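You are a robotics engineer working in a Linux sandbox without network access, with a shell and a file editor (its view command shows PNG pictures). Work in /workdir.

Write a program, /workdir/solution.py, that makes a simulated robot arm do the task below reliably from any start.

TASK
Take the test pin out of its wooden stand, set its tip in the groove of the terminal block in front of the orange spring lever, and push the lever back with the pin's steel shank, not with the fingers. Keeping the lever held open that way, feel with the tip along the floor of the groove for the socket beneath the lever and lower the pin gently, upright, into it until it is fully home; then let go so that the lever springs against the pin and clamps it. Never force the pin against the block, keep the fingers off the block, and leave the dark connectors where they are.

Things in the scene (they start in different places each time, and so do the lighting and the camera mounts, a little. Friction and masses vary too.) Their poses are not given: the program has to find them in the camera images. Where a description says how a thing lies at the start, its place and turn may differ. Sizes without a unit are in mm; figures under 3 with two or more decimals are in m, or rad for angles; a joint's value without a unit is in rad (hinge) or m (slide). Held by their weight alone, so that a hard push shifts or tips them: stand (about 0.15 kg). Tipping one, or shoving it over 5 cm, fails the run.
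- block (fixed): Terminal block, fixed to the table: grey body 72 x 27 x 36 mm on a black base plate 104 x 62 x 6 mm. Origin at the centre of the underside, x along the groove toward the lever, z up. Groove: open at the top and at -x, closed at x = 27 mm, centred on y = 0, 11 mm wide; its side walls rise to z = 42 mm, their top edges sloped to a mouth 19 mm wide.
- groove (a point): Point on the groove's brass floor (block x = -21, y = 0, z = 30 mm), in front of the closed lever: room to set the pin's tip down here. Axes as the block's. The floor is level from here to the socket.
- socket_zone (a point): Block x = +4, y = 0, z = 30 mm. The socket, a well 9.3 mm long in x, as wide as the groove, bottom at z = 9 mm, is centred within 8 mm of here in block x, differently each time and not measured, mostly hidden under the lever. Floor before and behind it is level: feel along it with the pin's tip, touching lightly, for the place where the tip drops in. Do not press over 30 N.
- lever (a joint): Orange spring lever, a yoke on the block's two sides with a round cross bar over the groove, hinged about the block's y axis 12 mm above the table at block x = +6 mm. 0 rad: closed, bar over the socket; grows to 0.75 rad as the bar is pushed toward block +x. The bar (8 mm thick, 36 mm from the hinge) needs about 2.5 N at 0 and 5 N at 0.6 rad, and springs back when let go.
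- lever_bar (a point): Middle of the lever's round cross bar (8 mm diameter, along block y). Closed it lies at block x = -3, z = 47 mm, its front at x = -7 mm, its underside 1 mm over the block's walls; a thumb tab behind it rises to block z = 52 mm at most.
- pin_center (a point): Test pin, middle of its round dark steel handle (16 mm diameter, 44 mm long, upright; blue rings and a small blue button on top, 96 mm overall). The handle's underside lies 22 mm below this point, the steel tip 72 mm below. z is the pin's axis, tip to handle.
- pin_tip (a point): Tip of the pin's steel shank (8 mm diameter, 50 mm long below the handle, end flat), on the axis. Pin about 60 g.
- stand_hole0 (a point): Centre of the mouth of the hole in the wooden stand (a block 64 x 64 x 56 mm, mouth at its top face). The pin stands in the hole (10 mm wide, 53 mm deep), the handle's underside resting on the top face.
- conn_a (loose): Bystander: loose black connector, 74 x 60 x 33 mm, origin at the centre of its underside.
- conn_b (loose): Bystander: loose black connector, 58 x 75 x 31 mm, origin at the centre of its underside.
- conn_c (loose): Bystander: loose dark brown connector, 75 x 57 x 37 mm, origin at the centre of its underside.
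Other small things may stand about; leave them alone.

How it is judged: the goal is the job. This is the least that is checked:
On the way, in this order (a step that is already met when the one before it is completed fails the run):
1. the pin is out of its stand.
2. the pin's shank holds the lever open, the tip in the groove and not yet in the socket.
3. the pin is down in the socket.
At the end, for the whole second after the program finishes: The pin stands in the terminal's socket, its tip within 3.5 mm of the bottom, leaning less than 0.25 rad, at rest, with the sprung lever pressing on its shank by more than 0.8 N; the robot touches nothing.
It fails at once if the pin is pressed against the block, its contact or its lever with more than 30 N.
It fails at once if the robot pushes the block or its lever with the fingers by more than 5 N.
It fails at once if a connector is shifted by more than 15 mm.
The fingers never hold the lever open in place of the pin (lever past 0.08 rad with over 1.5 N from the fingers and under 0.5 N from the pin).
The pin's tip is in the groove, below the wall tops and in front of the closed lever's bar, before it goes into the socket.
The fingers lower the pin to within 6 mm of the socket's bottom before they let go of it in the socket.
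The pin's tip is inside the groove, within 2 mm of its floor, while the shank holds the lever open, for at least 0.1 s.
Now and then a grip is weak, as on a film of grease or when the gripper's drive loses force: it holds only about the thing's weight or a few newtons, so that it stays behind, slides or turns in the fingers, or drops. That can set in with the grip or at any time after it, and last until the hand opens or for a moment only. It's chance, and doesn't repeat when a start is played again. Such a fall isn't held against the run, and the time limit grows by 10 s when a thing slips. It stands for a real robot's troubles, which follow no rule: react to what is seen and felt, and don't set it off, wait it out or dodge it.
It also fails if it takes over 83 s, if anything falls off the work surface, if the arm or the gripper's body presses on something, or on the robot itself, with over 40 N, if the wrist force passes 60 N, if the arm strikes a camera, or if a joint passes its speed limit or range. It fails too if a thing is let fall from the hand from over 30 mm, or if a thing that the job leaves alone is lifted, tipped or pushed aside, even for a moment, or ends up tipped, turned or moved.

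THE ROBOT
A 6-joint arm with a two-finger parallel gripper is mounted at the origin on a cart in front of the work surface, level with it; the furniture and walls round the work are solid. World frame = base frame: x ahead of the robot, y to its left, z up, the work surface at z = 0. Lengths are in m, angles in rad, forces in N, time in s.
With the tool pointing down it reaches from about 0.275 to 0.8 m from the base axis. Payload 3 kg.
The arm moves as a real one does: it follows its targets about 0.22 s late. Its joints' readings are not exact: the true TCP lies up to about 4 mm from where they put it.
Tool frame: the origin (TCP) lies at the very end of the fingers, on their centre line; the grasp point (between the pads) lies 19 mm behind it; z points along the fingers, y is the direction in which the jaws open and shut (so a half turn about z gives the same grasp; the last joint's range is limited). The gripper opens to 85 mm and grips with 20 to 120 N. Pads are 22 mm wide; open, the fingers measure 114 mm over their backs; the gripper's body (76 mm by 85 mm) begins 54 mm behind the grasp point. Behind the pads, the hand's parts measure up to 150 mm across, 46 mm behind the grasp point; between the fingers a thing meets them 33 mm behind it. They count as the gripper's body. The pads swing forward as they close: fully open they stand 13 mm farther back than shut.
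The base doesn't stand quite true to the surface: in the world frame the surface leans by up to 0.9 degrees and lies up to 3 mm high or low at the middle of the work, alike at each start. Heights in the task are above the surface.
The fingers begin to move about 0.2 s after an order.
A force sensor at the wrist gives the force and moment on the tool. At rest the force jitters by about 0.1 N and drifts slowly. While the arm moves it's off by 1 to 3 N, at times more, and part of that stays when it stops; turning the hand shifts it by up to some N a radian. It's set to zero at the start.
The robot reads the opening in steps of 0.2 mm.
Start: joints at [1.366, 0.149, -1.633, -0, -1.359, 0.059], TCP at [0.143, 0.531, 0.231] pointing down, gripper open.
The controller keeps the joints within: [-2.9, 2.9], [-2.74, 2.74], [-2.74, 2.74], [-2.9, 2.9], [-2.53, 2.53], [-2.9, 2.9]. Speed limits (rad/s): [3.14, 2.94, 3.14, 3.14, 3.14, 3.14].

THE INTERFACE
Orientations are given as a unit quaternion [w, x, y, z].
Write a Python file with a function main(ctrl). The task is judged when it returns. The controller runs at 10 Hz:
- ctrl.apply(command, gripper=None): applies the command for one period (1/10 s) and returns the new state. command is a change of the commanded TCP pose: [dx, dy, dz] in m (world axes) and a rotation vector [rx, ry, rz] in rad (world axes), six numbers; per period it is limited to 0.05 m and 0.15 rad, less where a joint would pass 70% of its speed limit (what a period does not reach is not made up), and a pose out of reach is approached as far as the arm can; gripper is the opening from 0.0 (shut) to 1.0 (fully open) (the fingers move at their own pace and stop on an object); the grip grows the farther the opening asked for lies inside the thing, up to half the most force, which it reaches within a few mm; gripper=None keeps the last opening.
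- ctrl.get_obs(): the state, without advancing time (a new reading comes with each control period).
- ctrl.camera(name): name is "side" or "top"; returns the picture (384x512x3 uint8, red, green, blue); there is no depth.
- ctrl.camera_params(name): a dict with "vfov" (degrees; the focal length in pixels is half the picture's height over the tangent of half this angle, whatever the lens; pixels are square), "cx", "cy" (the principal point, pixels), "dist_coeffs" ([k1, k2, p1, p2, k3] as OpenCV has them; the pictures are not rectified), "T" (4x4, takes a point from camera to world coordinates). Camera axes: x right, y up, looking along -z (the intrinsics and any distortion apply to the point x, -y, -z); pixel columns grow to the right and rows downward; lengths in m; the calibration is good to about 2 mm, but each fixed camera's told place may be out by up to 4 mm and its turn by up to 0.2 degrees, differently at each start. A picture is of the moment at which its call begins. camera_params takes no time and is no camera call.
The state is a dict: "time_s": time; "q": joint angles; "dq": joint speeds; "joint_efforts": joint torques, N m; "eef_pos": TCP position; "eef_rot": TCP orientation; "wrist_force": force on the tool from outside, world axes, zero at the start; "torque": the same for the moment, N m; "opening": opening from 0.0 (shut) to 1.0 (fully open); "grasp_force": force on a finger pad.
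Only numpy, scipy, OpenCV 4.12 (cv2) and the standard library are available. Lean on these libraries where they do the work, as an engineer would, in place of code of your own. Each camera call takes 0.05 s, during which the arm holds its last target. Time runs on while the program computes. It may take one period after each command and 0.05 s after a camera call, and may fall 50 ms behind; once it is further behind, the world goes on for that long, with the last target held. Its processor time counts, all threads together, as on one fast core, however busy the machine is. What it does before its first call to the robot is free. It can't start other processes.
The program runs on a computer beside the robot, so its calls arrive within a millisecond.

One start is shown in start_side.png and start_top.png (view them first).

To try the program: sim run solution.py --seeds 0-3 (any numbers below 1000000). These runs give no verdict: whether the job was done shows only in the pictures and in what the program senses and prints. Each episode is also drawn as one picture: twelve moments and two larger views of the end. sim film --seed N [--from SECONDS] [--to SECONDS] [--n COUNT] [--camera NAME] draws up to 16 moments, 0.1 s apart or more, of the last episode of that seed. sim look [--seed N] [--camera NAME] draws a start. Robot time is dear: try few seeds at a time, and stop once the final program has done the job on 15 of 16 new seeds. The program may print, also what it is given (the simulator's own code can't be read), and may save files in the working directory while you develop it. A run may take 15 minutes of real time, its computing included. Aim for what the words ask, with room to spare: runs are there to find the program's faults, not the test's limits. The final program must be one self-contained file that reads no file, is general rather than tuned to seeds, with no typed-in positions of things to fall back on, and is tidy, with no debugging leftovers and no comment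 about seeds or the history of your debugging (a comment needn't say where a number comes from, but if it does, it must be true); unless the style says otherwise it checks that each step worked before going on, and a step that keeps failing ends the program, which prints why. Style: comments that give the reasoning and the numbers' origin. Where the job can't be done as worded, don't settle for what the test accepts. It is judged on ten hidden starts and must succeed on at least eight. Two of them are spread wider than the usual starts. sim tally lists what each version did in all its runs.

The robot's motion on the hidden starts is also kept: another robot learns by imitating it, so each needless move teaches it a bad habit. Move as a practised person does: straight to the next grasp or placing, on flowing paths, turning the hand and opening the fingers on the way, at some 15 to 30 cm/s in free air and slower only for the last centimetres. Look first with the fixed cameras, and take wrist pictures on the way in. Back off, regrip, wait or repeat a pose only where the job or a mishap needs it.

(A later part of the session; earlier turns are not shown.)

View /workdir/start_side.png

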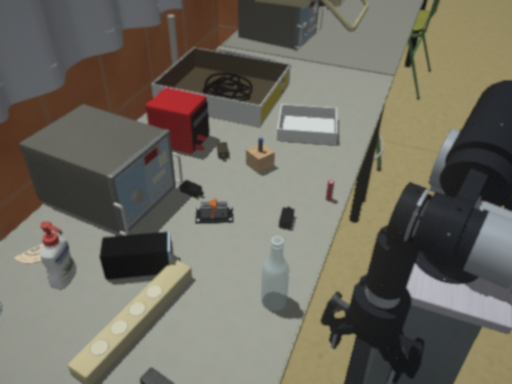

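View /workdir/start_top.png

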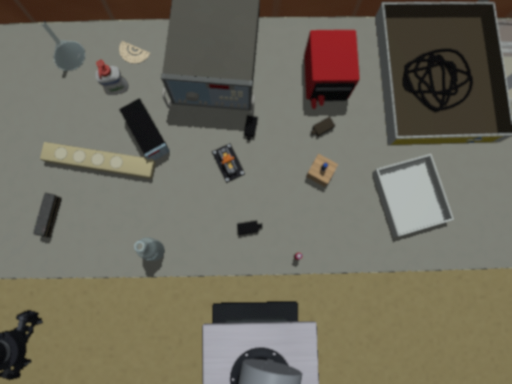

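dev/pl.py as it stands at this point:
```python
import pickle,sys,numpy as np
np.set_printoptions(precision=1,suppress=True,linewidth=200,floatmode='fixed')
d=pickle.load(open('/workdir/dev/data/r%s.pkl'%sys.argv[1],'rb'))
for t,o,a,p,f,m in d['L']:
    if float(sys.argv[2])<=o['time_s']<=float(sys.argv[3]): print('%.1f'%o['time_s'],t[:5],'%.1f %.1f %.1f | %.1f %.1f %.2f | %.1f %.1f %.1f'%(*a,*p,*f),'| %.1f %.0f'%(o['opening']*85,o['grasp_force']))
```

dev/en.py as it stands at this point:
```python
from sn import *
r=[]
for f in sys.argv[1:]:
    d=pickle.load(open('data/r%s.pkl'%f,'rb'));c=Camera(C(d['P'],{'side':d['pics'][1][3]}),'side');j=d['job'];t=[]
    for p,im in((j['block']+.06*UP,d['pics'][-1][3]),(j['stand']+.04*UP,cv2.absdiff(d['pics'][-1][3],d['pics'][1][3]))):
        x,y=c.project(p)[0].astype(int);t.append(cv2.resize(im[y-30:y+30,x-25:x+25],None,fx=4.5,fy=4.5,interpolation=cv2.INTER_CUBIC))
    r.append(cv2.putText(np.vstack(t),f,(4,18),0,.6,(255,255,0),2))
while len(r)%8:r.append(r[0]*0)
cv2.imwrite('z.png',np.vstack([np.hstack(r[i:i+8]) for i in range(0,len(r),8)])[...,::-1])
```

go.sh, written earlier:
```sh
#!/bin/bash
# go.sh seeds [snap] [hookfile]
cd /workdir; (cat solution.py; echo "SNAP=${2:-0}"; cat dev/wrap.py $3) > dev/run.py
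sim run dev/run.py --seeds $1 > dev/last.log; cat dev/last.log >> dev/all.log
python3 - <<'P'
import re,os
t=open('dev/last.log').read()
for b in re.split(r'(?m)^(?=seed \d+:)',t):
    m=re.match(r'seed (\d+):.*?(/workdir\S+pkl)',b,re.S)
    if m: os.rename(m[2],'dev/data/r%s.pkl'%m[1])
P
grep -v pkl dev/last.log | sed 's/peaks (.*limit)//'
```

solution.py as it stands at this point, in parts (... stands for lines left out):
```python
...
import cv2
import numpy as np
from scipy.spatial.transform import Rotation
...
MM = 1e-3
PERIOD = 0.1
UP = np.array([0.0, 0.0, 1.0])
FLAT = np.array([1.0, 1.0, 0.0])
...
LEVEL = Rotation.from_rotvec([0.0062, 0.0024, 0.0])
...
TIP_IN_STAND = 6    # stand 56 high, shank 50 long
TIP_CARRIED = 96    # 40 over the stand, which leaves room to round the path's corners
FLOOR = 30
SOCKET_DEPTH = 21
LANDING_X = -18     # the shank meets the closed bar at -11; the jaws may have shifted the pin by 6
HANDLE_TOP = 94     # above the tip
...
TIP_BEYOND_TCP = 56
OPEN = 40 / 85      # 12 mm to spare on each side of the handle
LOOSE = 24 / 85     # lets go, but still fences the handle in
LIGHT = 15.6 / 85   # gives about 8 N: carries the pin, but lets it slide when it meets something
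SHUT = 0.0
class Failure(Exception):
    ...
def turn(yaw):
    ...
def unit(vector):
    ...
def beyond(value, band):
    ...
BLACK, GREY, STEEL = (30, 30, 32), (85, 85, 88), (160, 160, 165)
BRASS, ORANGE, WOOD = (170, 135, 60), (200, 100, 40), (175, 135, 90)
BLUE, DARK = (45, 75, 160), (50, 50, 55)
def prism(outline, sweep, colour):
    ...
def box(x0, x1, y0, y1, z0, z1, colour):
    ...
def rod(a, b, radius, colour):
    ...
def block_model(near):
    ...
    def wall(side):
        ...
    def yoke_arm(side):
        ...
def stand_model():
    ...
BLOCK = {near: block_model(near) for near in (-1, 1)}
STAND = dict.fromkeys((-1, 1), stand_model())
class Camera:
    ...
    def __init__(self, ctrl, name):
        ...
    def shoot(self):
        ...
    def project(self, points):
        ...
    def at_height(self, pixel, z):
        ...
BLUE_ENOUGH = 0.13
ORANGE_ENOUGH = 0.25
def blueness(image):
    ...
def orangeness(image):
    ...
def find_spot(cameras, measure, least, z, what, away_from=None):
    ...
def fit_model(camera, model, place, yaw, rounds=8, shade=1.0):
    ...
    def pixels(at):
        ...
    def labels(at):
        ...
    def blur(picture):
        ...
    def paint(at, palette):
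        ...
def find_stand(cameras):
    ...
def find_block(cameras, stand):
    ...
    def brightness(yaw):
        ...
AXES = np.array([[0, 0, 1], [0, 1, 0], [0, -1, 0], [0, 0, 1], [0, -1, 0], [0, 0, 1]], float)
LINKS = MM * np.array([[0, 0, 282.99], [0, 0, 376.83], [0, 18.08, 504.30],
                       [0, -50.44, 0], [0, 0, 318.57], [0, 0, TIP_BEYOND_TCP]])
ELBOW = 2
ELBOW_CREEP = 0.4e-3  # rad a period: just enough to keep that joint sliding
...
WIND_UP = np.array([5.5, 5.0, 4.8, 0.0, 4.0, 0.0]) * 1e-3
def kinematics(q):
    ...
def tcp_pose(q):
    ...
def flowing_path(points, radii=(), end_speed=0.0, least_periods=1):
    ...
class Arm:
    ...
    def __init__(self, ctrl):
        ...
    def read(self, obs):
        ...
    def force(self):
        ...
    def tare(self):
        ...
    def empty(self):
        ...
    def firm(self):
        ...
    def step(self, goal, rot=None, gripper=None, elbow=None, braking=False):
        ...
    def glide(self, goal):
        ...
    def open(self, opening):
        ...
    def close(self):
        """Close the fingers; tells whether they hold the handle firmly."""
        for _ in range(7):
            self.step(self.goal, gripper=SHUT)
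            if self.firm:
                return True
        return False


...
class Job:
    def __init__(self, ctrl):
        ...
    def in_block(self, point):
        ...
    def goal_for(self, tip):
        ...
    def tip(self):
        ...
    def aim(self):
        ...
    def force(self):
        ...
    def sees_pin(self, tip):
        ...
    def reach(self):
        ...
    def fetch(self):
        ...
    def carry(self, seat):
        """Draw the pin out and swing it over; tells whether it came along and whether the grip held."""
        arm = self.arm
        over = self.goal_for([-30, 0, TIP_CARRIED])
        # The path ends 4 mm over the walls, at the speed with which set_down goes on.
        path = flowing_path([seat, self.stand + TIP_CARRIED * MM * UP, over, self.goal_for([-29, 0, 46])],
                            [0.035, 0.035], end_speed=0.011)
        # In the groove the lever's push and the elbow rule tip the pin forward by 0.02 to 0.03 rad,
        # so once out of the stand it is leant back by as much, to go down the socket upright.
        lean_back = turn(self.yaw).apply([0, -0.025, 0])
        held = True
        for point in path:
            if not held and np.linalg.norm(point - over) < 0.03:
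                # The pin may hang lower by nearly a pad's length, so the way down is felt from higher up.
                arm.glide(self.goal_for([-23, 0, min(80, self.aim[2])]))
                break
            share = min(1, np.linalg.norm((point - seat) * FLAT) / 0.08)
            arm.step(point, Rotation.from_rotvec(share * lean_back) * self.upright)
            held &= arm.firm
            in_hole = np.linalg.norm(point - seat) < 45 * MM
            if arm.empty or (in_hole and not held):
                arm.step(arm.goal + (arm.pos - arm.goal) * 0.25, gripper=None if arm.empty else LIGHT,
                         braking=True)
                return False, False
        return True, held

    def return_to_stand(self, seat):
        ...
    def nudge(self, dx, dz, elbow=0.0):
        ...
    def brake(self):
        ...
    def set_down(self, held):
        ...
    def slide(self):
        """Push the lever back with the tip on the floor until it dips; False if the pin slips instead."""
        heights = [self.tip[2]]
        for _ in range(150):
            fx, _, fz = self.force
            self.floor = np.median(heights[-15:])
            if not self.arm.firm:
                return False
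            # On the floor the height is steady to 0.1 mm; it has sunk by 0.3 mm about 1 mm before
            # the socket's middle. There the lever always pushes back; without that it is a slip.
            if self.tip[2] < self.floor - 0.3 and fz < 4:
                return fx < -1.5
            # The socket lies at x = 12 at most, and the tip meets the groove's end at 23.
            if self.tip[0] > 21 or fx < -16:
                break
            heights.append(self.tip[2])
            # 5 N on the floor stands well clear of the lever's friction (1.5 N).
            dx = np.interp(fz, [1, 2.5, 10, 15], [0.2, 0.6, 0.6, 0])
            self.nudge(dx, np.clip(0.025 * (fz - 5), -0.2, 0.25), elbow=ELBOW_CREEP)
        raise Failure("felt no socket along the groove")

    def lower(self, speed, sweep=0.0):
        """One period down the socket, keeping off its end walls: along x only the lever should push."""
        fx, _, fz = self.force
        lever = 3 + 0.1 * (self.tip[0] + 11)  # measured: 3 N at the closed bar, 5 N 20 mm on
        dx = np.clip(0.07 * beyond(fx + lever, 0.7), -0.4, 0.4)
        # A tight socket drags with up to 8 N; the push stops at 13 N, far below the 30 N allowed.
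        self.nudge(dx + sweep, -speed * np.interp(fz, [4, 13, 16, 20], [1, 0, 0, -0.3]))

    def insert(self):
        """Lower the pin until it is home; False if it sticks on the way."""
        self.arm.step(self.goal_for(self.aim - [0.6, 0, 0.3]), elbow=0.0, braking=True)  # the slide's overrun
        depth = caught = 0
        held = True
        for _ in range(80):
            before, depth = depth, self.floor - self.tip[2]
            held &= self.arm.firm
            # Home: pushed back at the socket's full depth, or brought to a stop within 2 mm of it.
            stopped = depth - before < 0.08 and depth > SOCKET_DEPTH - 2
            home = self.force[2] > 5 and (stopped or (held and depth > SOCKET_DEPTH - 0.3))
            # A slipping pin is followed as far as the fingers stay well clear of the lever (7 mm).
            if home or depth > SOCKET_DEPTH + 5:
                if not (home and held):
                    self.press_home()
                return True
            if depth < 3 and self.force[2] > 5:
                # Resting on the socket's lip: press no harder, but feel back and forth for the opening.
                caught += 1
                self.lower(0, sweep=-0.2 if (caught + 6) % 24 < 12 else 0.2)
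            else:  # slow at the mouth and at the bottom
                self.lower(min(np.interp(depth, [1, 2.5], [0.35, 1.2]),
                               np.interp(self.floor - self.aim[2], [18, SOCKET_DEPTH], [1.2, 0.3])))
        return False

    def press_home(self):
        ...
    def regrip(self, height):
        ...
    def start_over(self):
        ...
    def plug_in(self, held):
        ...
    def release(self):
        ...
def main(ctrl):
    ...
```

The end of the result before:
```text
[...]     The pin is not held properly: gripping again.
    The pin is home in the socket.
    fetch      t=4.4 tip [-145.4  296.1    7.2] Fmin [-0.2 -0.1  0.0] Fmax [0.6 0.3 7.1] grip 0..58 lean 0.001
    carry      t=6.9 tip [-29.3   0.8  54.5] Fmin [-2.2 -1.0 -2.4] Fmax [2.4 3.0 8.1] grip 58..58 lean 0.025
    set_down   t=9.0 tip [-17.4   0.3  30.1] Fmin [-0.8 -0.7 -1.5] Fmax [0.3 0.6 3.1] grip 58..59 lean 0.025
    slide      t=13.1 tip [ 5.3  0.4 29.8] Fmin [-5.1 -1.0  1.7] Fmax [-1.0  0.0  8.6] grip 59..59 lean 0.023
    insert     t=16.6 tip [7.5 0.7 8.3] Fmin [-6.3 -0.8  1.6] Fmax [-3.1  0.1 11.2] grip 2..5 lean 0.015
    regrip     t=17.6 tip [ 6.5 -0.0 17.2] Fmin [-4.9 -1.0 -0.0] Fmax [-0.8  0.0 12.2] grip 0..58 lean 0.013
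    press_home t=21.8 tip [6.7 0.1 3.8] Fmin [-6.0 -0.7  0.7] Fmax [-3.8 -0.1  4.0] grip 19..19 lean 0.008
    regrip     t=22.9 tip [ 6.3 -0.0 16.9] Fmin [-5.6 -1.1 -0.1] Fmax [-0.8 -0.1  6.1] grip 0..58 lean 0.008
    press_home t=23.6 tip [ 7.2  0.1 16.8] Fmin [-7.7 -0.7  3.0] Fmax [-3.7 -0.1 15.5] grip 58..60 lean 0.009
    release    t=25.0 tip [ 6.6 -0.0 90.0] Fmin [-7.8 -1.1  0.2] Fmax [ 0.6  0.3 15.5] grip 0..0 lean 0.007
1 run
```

```bash
cd /workdir/dev; python3 pl.py 20 25.4 32.4; python3 en.py 18 19 20 21
```

View /workdir/dev/z.png

```text
25.4 slide 4.2 -1.1 29.6 | 0.3 -2.8 29.98 | -5.0 0.0 4.7 | 14.5 59
25.5 slide 4.8 -1.1 29.6 | 0.9 -2.8 29.95 | -4.8 0.8 4.1 | 14.5 59
25.6 slide 5.4 -1.1 29.6 | 1.4 -2.8 29.91 | -4.6 0.3 2.9 | 14.5 59
25.7 slide 6.0 -1.1 29.5 | 2.0 -2.8 29.85 | -3.9 0.8 0.9 | 14.5 59
25.8 slide 6.2 -1.1 29.4 | 2.5 -2.8 29.76 | -4.0 0.6 0.8 | 14.5 59
25.9 slide 6.4 -1.1 29.3 | 3.0 -2.7 29.73 | -4.1 0.2 0.8 | 14.5 59
26.0 slide 6.6 -1.1 29.2 | 3.3 -2.6 29.72 | -4.4 -0.6 0.6 | 14.5 59
26.1 slide 6.8 -1.1 29.1 | 4.7 -2.3 29.64 | -5.1 0.2 2.3 | 14.5 59
26.2 inser 6.2 -1.1 28.8 | 5.4 -2.2 29.78 | -6.0 0.4 3.7 | 14.5 59
26.3 inser 6.2 -1.1 28.5 | 5.5 -2.1 29.76 | -6.4 0.3 5.5 | 14.5 59
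26.4 inser 5.9 -1.1 28.5 | 5.7 -2.1 29.72 | -6.7 0.4 7.5 | 14.5 59
26.5 inser 5.6 -1.1 28.5 | 5.8 -2.1 29.72 | -6.3 0.4 7.7 | 14.5 59
26.6 inser 5.3 -1.1 28.5 | 5.8 -2.1 29.73 | -6.5 0.3 7.5 | 14.5 59
26.7 inser 5.1 -1.1 28.5 | 5.7 -1.8 29.72 | -5.0 -1.4 7.1 | 14.5 59
26.8 inser 4.9 -1.1 28.5 | 5.3 -1.3 29.73 | -3.4 -1.9 6.9 | 14.5 59
26.9 inser 5.1 -1.2 28.5 | 5.2 -1.1 29.72 | -2.5 -2.6 6.6 | 14.5 59
27.0 inser 5.4 -1.4 28.5 | 5.1 -1.2 29.76 | -3.1 -2.3 4.3 | 14.5 59
27.1 inser 5.4 -1.5 28.1 | 4.8 -1.2 29.77 | -3.5 -2.2 6.4 | 14.5 59
27.2 inser 5.7 -1.6 28.1 | 4.9 -1.2 29.59 | -5.1 -2.4 9.5 | 14.5 60
27.3 inser 5.9 -1.8 28.1 | 5.0 -1.2 29.51 | -5.8 -2.6 10.8 | 14.5 60
27.4 inser 6.0 -1.9 28.1 | 5.2 -1.1 29.47 | -6.5 -2.4 11.5 | 14.5 60
27.5 inser 6.2 -2.1 28.1 | 5.3 -1.1 29.44 | -7.2 -2.6 12.3 | 14.5 60
27.6 inser 6.2 -2.2 28.1 | 5.4 -1.1 29.42 | -7.0 -2.6 12.3 | 14.5 60
27.7 inser 6.3 -2.4 28.1 | 5.5 -1.1 29.44 | -6.7 -2.9 12.0 | 14.5 60
27.8 inser 6.4 -2.6 28.1 | 5.6 -1.2 29.45 | -7.5 -1.8 12.7 | 14.5 60
27.9 inser 6.5 -2.6 28.1 | 5.7 -1.5 29.44 | -8.0 -0.2 12.9 | 14.5 60
28.0 inser 6.5 -2.6 28.1 | 5.7 -1.6 29.43 | -8.5 0.3 13.3 | 14.5 60
28.1 inser 6.4 -2.6 28.1 | 5.8 -1.6 29.45 | -8.5 0.5 13.5 | 14.5 60
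28.2 inser 6.0 -2.6 28.1 | 5.9 -1.6 29.47 | -6.9 0.2 12.5 | 14.5 60
28.3 inser 5.7 -2.6 28.1 | 6.0 -1.6 29.53 | -6.2 -0.0 11.8 | 14.5 60
28.4 inser 5.5 -2.6 28.1 | 5.8 -1.6 29.58 | -4.6 0.5 10.4 | 14.5 60
28.5 inser 5.3 -2.6 28.1 | 5.6 -1.7 29.65 | -3.6 0.6 8.8 | 14.5 60
28.6 inser 5.1 -2.6 28.1 | 5.5 -1.7 29.67 | -2.5 0.7 7.9 | 14.5 59
28.7 inser 5.0 -2.6 28.1 | 5.3 -1.8 29.71 | -2.6 0.9 8.4 | 14.5 59
28.8 inser 4.9 -2.6 28.1 | 5.0 -1.5 29.70 | -2.9 -0.5 7.6 | 14.5 59
28.9 inser 4.8 -2.6 28.1 | 4.8 -1.4 29.69 | -2.7 -0.9 6.7 | 14.5 59
29.0 inser 4.6 -2.6 28.1 | 4.6 -1.4 29.68 | -2.8 -0.9 6.0 | 14.5 59
29.1 inser 4.5 -2.7 28.1 | 4.4 -1.3 29.67 | -2.7 -1.3 5.3 | 14.5 59
29.2 inser 4.4 -2.7 28.1 | 3.7 -0.8 29.63 | -2.8 -4.1 0.6 | 14.5 59
29.3 inser 4.5 -3.0 27.8 | 3.4 -0.6 29.63 | -2.8 -5.3 0.4 | 14.5 59
29.4 inser 4.5 -3.4 27.4 | 3.3 -0.6 29.61 | -2.8 -5.4 0.4 | 14.5 59
29.5 inser 4.6 -3.7 27.1 | 3.2 -0.6 29.34 | -3.8 -5.1 2.8 | 14.5 59
29.6 inser 4.6 -4.1 26.7 | 2.9 -1.2 28.75 | -4.1 -2.3 2.0 | 14.5 59
29.7 inser 4.6 -4.2 26.2 | 3.1 -1.6 28.29 | -4.7 0.1 1.7 | 14.5 59
29.8 inser 4.6 -4.2 25.5 | 4.0 -2.1 27.83 | -6.6 2.0 1.6 | 14.5 59
29.9 inser 4.5 -4.1 24.5 | 3.9 -2.5 27.29 | -6.0 1.1 1.6 | 14.5 59
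30.0 inser 4.4 -4.1 23.3 | 3.9 -2.4 26.55 | -6.2 1.3 1.9 | 14.5 59
30.1 inser 4.4 -4.0 22.1 | 3.9 -2.4 25.61 | -5.9 1.3 1.9 | 14.5 59
30.2 inser 4.3 -4.0 20.9 | 3.8 -2.4 24.48 | -5.9 1.2 1.8 | 14.5 59
30.3 inser 4.3 -3.9 19.7 | 3.8 -2.4 23.33 | -5.6 1.2 1.7 | 14.5 59
30.4 inser 4.2 -3.9 18.5 | 3.8 -2.4 22.15 | -5.8 1.1 1.7 | 14.5 59
30.5 inser 4.2 -3.9 17.3 | 3.8 -2.4 20.95 | -5.8 1.1 1.4 | 14.5 59
30.6 inser 4.2 -3.8 16.1 | 3.7 -2.4 19.74 | -5.8 1.5 1.8 | 14.5 59
30.7 inser 4.1 -3.8 14.9 | 3.7 -2.4 18.56 | -5.9 1.0 1.7 | 14.5 59
30.8 inser 4.1 -3.8 13.7 | 3.7 -2.1 17.37 | -5.5 0.6 1.4 | 14.5 59
30.9 inser 4.0 -3.8 12.5 | 3.7 -1.8 16.19 | -5.2 0.1 1.4 | 14.5 59
31.0 inser 4.0 -3.8 11.3 | 3.7 -1.8 14.99 | -5.2 0.1 1.5 | 14.5 59
31.1 inser 4.0 -3.8 10.3 | 3.6 -1.8 13.80 | -5.2 0.1 1.7 | 14.5 59
31.2 inser 4.0 -3.8 9.6 | 3.6 -1.8 12.68 | -4.8 0.0 1.7 | 14.5 59
31.3 inser 4.0 -3.8 9.1 | 3.6 -1.8 11.72 | -4.6 -0.4 1.9 | 14.5 59
31.4 inser 4.0 -3.8 8.8 | 3.6 -1.8 11.00 | -4.7 -0.6 2.2 | 14.5 59
31.5 inser 4.0 -3.8 8.5 | 3.6 -1.8 10.47 | -4.7 -0.6 2.1 | 14.5 59
31.6 inser 4.0 -3.8 8.2 | 3.5 -1.8 10.06 | -4.4 -0.4 1.8 | 14.5 59
31.7 inser 4.0 -3.8 7.9 | 3.5 -1.8 9.75 | -4.5 -0.5 1.8 | 14.5 59
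31.8 inser 4.0 -3.8 7.6 | 3.5 -1.8 9.42 | -4.8 -0.7 1.8 | 14.5 59
31.9 inser 4.0 -3.8 7.3 | 3.6 -1.8 9.16 | -5.1 -0.8 4.6 | 14.5 59
32.0 inser 4.0 -3.8 7.0 | 3.5 -1.8 9.06 | -5.1 -0.7 10.1 | 14.5 59
32.1 relea 4.0 -3.8 7.0 | 3.5 -1.8 9.03 | -5.2 -0.7 14.1 | 14.5 60
32.2 relea 4.0 -3.8 7.0 | 3.5 -1.8 8.99 | -5.2 -0.6 15.7 | 14.5 60
32.3 relea 4.0 -3.8 7.0 | 4.8 -1.5 8.50 | 0.1 1.0 -0.3 | 27.7 0
```

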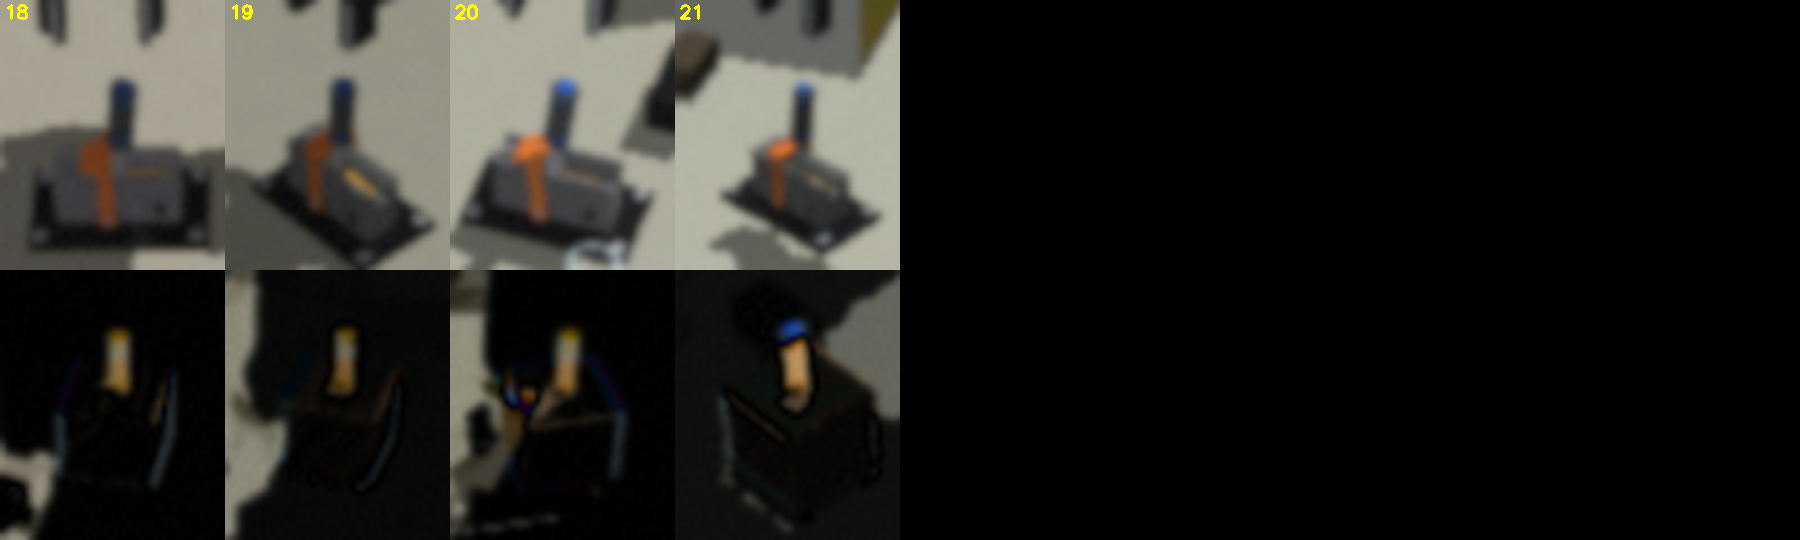

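```bash
cd /workdir; python3 - <<'E'
s=open('solution.py').read()
def rep(a,b):
    global s
    assert s.count(a)==1,a
    s=s.replace(a,b)
a=s.index("            # On the floor the height is steady");b=s.index("            # The socket lies at x = 12")
s=s[:a]+'''            # On the floor the height is steady to 0.1 mm. Over the socket the tip sinks and the floor's
            # push fades, and the lever always pushes back there; sinking without that is a slip.
            dip = self.floor - self.tip[2]
            on_lever = fx < -2
            if (dip > 0.3 and fz < 4.5) or (dip > 0.12 and fz < 2 and on_lever):
                return on_lever
'''+s[b:]
rep("# 5 N on the floor","# 6 N on the floor");rep("0.025 * (fz - 5)","0.025 * (fz - 6)")
rep("def lower(self, speed, sweep=0.0):","def lower(self, speed, toward=None):")
rep('''        dx = np.clip(0.07 * beyond(fx + lever, 0.7), -0.4, 0.4)
''','''        dx = 0.07 * beyond(fx + lever, 0.7)
        if toward is not None:  # no walls guide the tip yet
            dx += 0.2 * (toward - self.tip[0])
''')
rep("self.nudge(dx + sweep,","self.nudge(np.clip(dx, -0.4, 0.4),")
rep('''        self.arm.step(self.goal_for(self.aim - [0.6, 0, 0.3]), elbow=0.0, braking=True)  # the slide's overrun
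''','''        mouth = self.tip[0] + 0.7  # the dip shows about this far before the socket's middle
        # The arm's target runs 2 to 4 mm ahead; take back what would carry the tip past the mouth.
        overrun = np.clip(0.4 * (self.aim[0] - mouth - 0.5), 0, 1.2)
        self.arm.step(self.goal_for(self.aim - [overrun, 0, 0.4]), elbow=0.0, braking=True)
''')
a=s.index("            if depth < 3 and");b=s.index("        return False\n\n    def press_home")
s=s[:a]+'''            if depth < 2:
                # While it rests on the socket's lip: press no harder, but feel back and forth.
                on_lip = self.force[2] > 5
                caught += on_lip
                self.lower(0 if on_lip else 0.4, toward=mouth - 1.3 * np.sin(caught / 4))
            else:  # slowing down for the bottom
                self.lower(np.interp(self.floor - self.aim[2], [18, SOCKET_DEPTH], [1.2, 0.3]))
'''+s[b:]
rep('''                if not (home and held):
                    self.press_home()
''','''                if not (home and held):
                    self.press_home()
''')
open('solution.py','w').write(s)
E
dev/go.sh 100-107 | grep -v -e reach -e printed -e drawn -e fetch; cd dev; python3 en.py $(seq 100 107)
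```

View /workdir/dev/z.png

```text
seed 100: ran (19.77 s, 0.12 s of it while the program computed)
  : {'wrist_N': 17.09, 'joint_speed': 0.18}
    The grip did not hold: back to the stand.
    The pin is home in the socket.
    carry      t=4.3 tip [-119.8  274.5   16.6] Fmin [-0.2 -0.6 -0.3] Fmax [0.4 0.4 9.3] grip 2..2 lean 0.001
    return_to_stand t=5.1 tip [-119.7  276.9    8.1] Fmin [-4.0 -1.4 -0.7] Fmax [ 0.1  0.1 17.0] grip 0..0 lean 0.005
    carry      t=7.8 tip [-29.4   0.8  54.6] Fmin [-1.9 -1.2 -1.5] Fmax [1.2 1.5 7.7] grip 58..58 lean 0.024
    set_down   t=9.9 tip [-17.4   0.3  30.0] Fmin [-1.1 -0.4 -0.6] Fmax [0.3 0.4 2.5] grip 58..58 lean 0.025
    slide      t=14.2 tip [ 5.9  0.1 29.5] Fmin [-5.9 -0.3  1.0] Fmax [-1.4  0.9  9.7] grip 59..59 lean 0.021
    insert     t=16.9 tip [7.4 0.4 9.0] Fmin [-6.2 -0.7  0.8] Fmax [-4.5  0.8  8.2] grip 59..59 lean 0.010
    release    t=18.3 tip [ 7.9  0.7 82.9] Fmin [-8.9 -0.7 -0.5] Fmax [ 0.5  1.1 10.3] grip 0..0 lean 0.011
seed 101: ran (21.37 s, 0.12 s of it while the program computed)
  : {'wrist_N': 17.89, 'joint_speed': 0.24}
    The grip did not hold: back to the stand.
    The pin is home in the socket.
    carry      t=5.7 tip [  35.3 -348.5   30.8] Fmin [-0.4 -0.7 -3.0] Fmax [0.2 1.3 7.5] grip 5..59 lean 0.003
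    return_to_stand t=6.7 tip [  34.7 -347.1    7.0] Fmin [-4.3 -0.9 -0.9] Fmax [-0.1  0.6 17.7] grip 0..0 lean 0.002
    carry      t=9.6 tip [-28.9  -1.7  54.5] Fmin [-1.8 -1.3 -1.8] Fmax [1.3 2.1 6.9] grip 58..58 lean 0.024
    set_down   t=11.7 tip [-17.2   0.9  30.1] Fmin [-0.7 -1.8 -0.6] Fmax [0.7 0.3 2.5] grip 58..59 lean 0.026
    slide      t=15.8 tip [ 5.2 -0.1 29.5] Fmin [-5.9 -0.0  0.8] Fmax [-0.9  0.8  9.5] grip 59..59 lean 0.022
    insert     t=18.5 tip [ 6.8 -0.1  9.0] Fmin [-5.9 -0.3  0.2] Fmax [-4.3  0.8  6.2] grip 59..59 lean 0.013
    release    t=19.9 tip [ 7.1  0.5 83.0] Fmin [-8.1 -0.9 -0.2] Fmax [0.8 1.1 8.0] grip 0..0 lean 0.014
seed 102: ran (19.42 s, 0.07 s of it while the program computed)
  : {'wrist_N': 18.45, 'joint_speed': 0.19}
    The grip did not hold: back to the stand.
    The pin is home in the socket.
    carry      t=4.5 tip [ -5.5 294.3  16.5] Fmin [-0.7 -0.3 -1.6] Fmax [0.8 0.5 9.1] grip 6..6 lean 0.001
    return_to_stand t=5.3 tip [ -5.1 295.2   6.3] Fmin [-2.3 -1.7 -0.9] Fmax [ 0.6  0.7 18.6] grip 0..0 lean 0.002
    carry      t=8.0 tip [-29.3   1.0  54.5] Fmin [-1.1 -0.8 -2.1] Fmax [0.6 2.1 7.9] grip 58..58 lean 0.023
    set_down   t=10.1 tip [-17.3   0.4  30.0] Fmin [-1.0 -0.3 -1.2] Fmax [0.4 0.4 2.7] grip 58..59 lean 0.025
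    slide      t=13.9 tip [ 1.7  0.3 29.6] Fmin [-5.5 -0.3  1.1] Fmax [-1.3  0.3  9.9] grip 59..59 lean 0.017
    insert     t=16.6 tip [3.1 0.5 9.0] Fmin [-7.1 -0.3  0.8] Fmax [-4.2  0.3  6.6] grip 59..59 lean 0.006
    release    t=18.0 tip [ 3.5  0.8 82.8] Fmin [-8.6 -0.5 -0.5] Fmax [0.5 0.6 9.8] grip 0..0 lean 0.006
seed 103: ran (18.13 s, 0.08 s of it while the program computed)
  : {'wrist_N': 15.46, 'joint_speed': 0.35}
    The pin is home in the socket.
    carry      t=7.0 tip [-29.5  -1.8  55.3] Fmin [-1.0 -1.3 -1.8] Fmax [ 1.6  1.4 11.4] grip 58..58 lean 0.024
    set_down   t=9.1 tip [-17.2   0.4  30.0] Fmin [-0.6 -0.5 -0.8] Fmax [0.6 0.9 3.4] grip 58..59 lean 0.025
    slide      t=12.5 tip [-0.6  1.1 29.5] Fmin [-5.3 -0.4  0.7] Fmax [-1.1  0.2 10.2] grip 59..59 lean 0.017
    insert     t=15.3 tip [1.0 0.4 9.0] Fmin [-8.2 -0.4  0.4] Fmax [-3.7  0.4  8.6] grip 59..60 lean 0.005
    release    t=16.7 tip [ 1.1  0.6 82.5] Fmin [-10.0  -0.5  -1.1] Fmax [ 0.9  0.3 12.9] grip 0..0 lean 0.005
seed 104: ran (18.63 s, 0.18 s of it while the program computed)
  : {'wrist_N': 11.78, 'joint_speed': 0.19}
    The pin is home in the socket.
    carry      t=6.6 tip [-29.0   0.8  55.2] Fmin [-1.7 -1.3 -1.9] Fmax [1.4 1.7 8.7] grip 58..58 lean 0.026
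    set_down   t=8.7 tip [-17.4   0.3  30.0] Fmin [-0.7 -0.3 -0.7] Fmax [0.4 0.4 2.6] grip 58..58 lean 0.025
    slide      t=13.1 tip [ 5.8 -0.0 29.5] Fmin [-5.5 -0.2  1.0] Fmax [-1.1  0.7  9.4] grip 59..59 lean 0.019
    insert     t=15.8 tip [7.3 0.4 9.0] Fmin [-6.9 -0.1  0.4] Fmax [-3.9  0.5  7.3] grip 59..59 lean 0.009
    release    t=17.2 tip [ 7.6  1.2 82.8] Fmin [-8.7 -0.2 -0.7] Fmax [1.6 0.6 9.3] grip 0..0 lean 0.009
seed 105: ran (17.02 s, 0.17 s of it while the program computed)
  : {'wrist_N': 11.16, 'joint_speed': 0.23}
    The pin is home in the socket.
    carry      t=6.2 tip [-29.4   0.8  54.3] Fmin [-1.0 -1.4 -2.1] Fmax [1.3 2.9 9.2] grip 58..58 lean 0.023
    set_down   t=8.3 tip [-17.3   0.1  30.0] Fmin [-0.6 -0.9 -0.9] Fmax [0.4 0.3 2.3] grip 58..59 lean 0.025
    slide      t=11.5 tip [-2.0  0.6 29.4] Fmin [-4.9 -1.1  1.2] Fmax [-1.0  0.2  9.5] grip 59..59 lean 0.017
    insert     t=14.2 tip [-0.6 -2.1  9.0] Fmin [-6.5 -0.4  0.8] Fmax [-3.4  0.9  5.7] grip 59..59 lean 0.006
    release    t=15.6 tip [-0.1  2.2 82.8] Fmin [-8.4 -1.0 -0.2] Fmax [0.6 0.3 8.9] grip 0..0 lean 0.006
seed 106: ran (17.64 s, 0.19 s of it while the program computed)
  : {'wrist_N': 10.94, 'joint_speed': 0.26}
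    The pin is home in the socket.
    carry      t=7.5 tip [-29.0  -2.3  54.6] Fmin [-1.5 -1.5 -2.1] Fmax [0.9 1.1 9.0] grip 58..58 lean 0.024
    set_down   t=9.6 tip [-17.6   1.7  30.0] Fmin [-1.1 -0.7 -0.7] Fmax [0.3 0.2 2.4] grip 58..59 lean 0.025
    slide      t=12.0 tip [-6.2 -0.7 29.4] Fmin [-5.5 -0.5  0.8] Fmax [-0.7  0.9  9.0] grip 59..59 lean 0.018
    insert     t=14.8 tip [-4.7  1.8  9.0] Fmin [-6.2 -1.0  0.6] Fmax [-3.6  0.2  6.9] grip 59..59 lean 0.010
    release    t=16.2 tip [-4.6 -0.2 82.5] Fmin [-4.9 -0.6 -0.5] Fmax [ 0.1  0.6 11.1] grip 0..0 lean 0.010
seed 107: ran (19.27 s, 0.12 s of it while the program computed)
  : {'wrist_N': 10.28, 'joint_speed': 0.26}
    The pin is home in the socket.
    carry      t=6.8 tip [-27.0   0.7  56.0] Fmin [-1.1 -1.3 -2.0] Fmax [ 2.6  1.7 10.3] grip 58..58 lean 0.027
    set_down   t=8.9 tip [-17.2   0.2  30.1] Fmin [-0.7 -0.5 -1.1] Fmax [0.7 0.7 2.5] grip 58..58 lean 0.025
    slide      t=13.5 tip [ 8.2  0.5 29.7] Fmin [-6.8 -0.5  4.1] Fmax [-1.3  0.5  8.3] grip 59..59 lean 0.023
    insert     t=16.4 tip [ 9.8 -0.9  9.0] Fmin [-5.4 -0.8 -0.4] Fmax [-4.3  1.8  6.6] grip 59..59 lean 0.017
    release    t=17.8 tip [10.9  1.2 82.3] Fmin [-6.3 -0.4 -0.3] Fmax [0.5 2.4 9.1] grip 0..0 lean 0.017
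8 run
```

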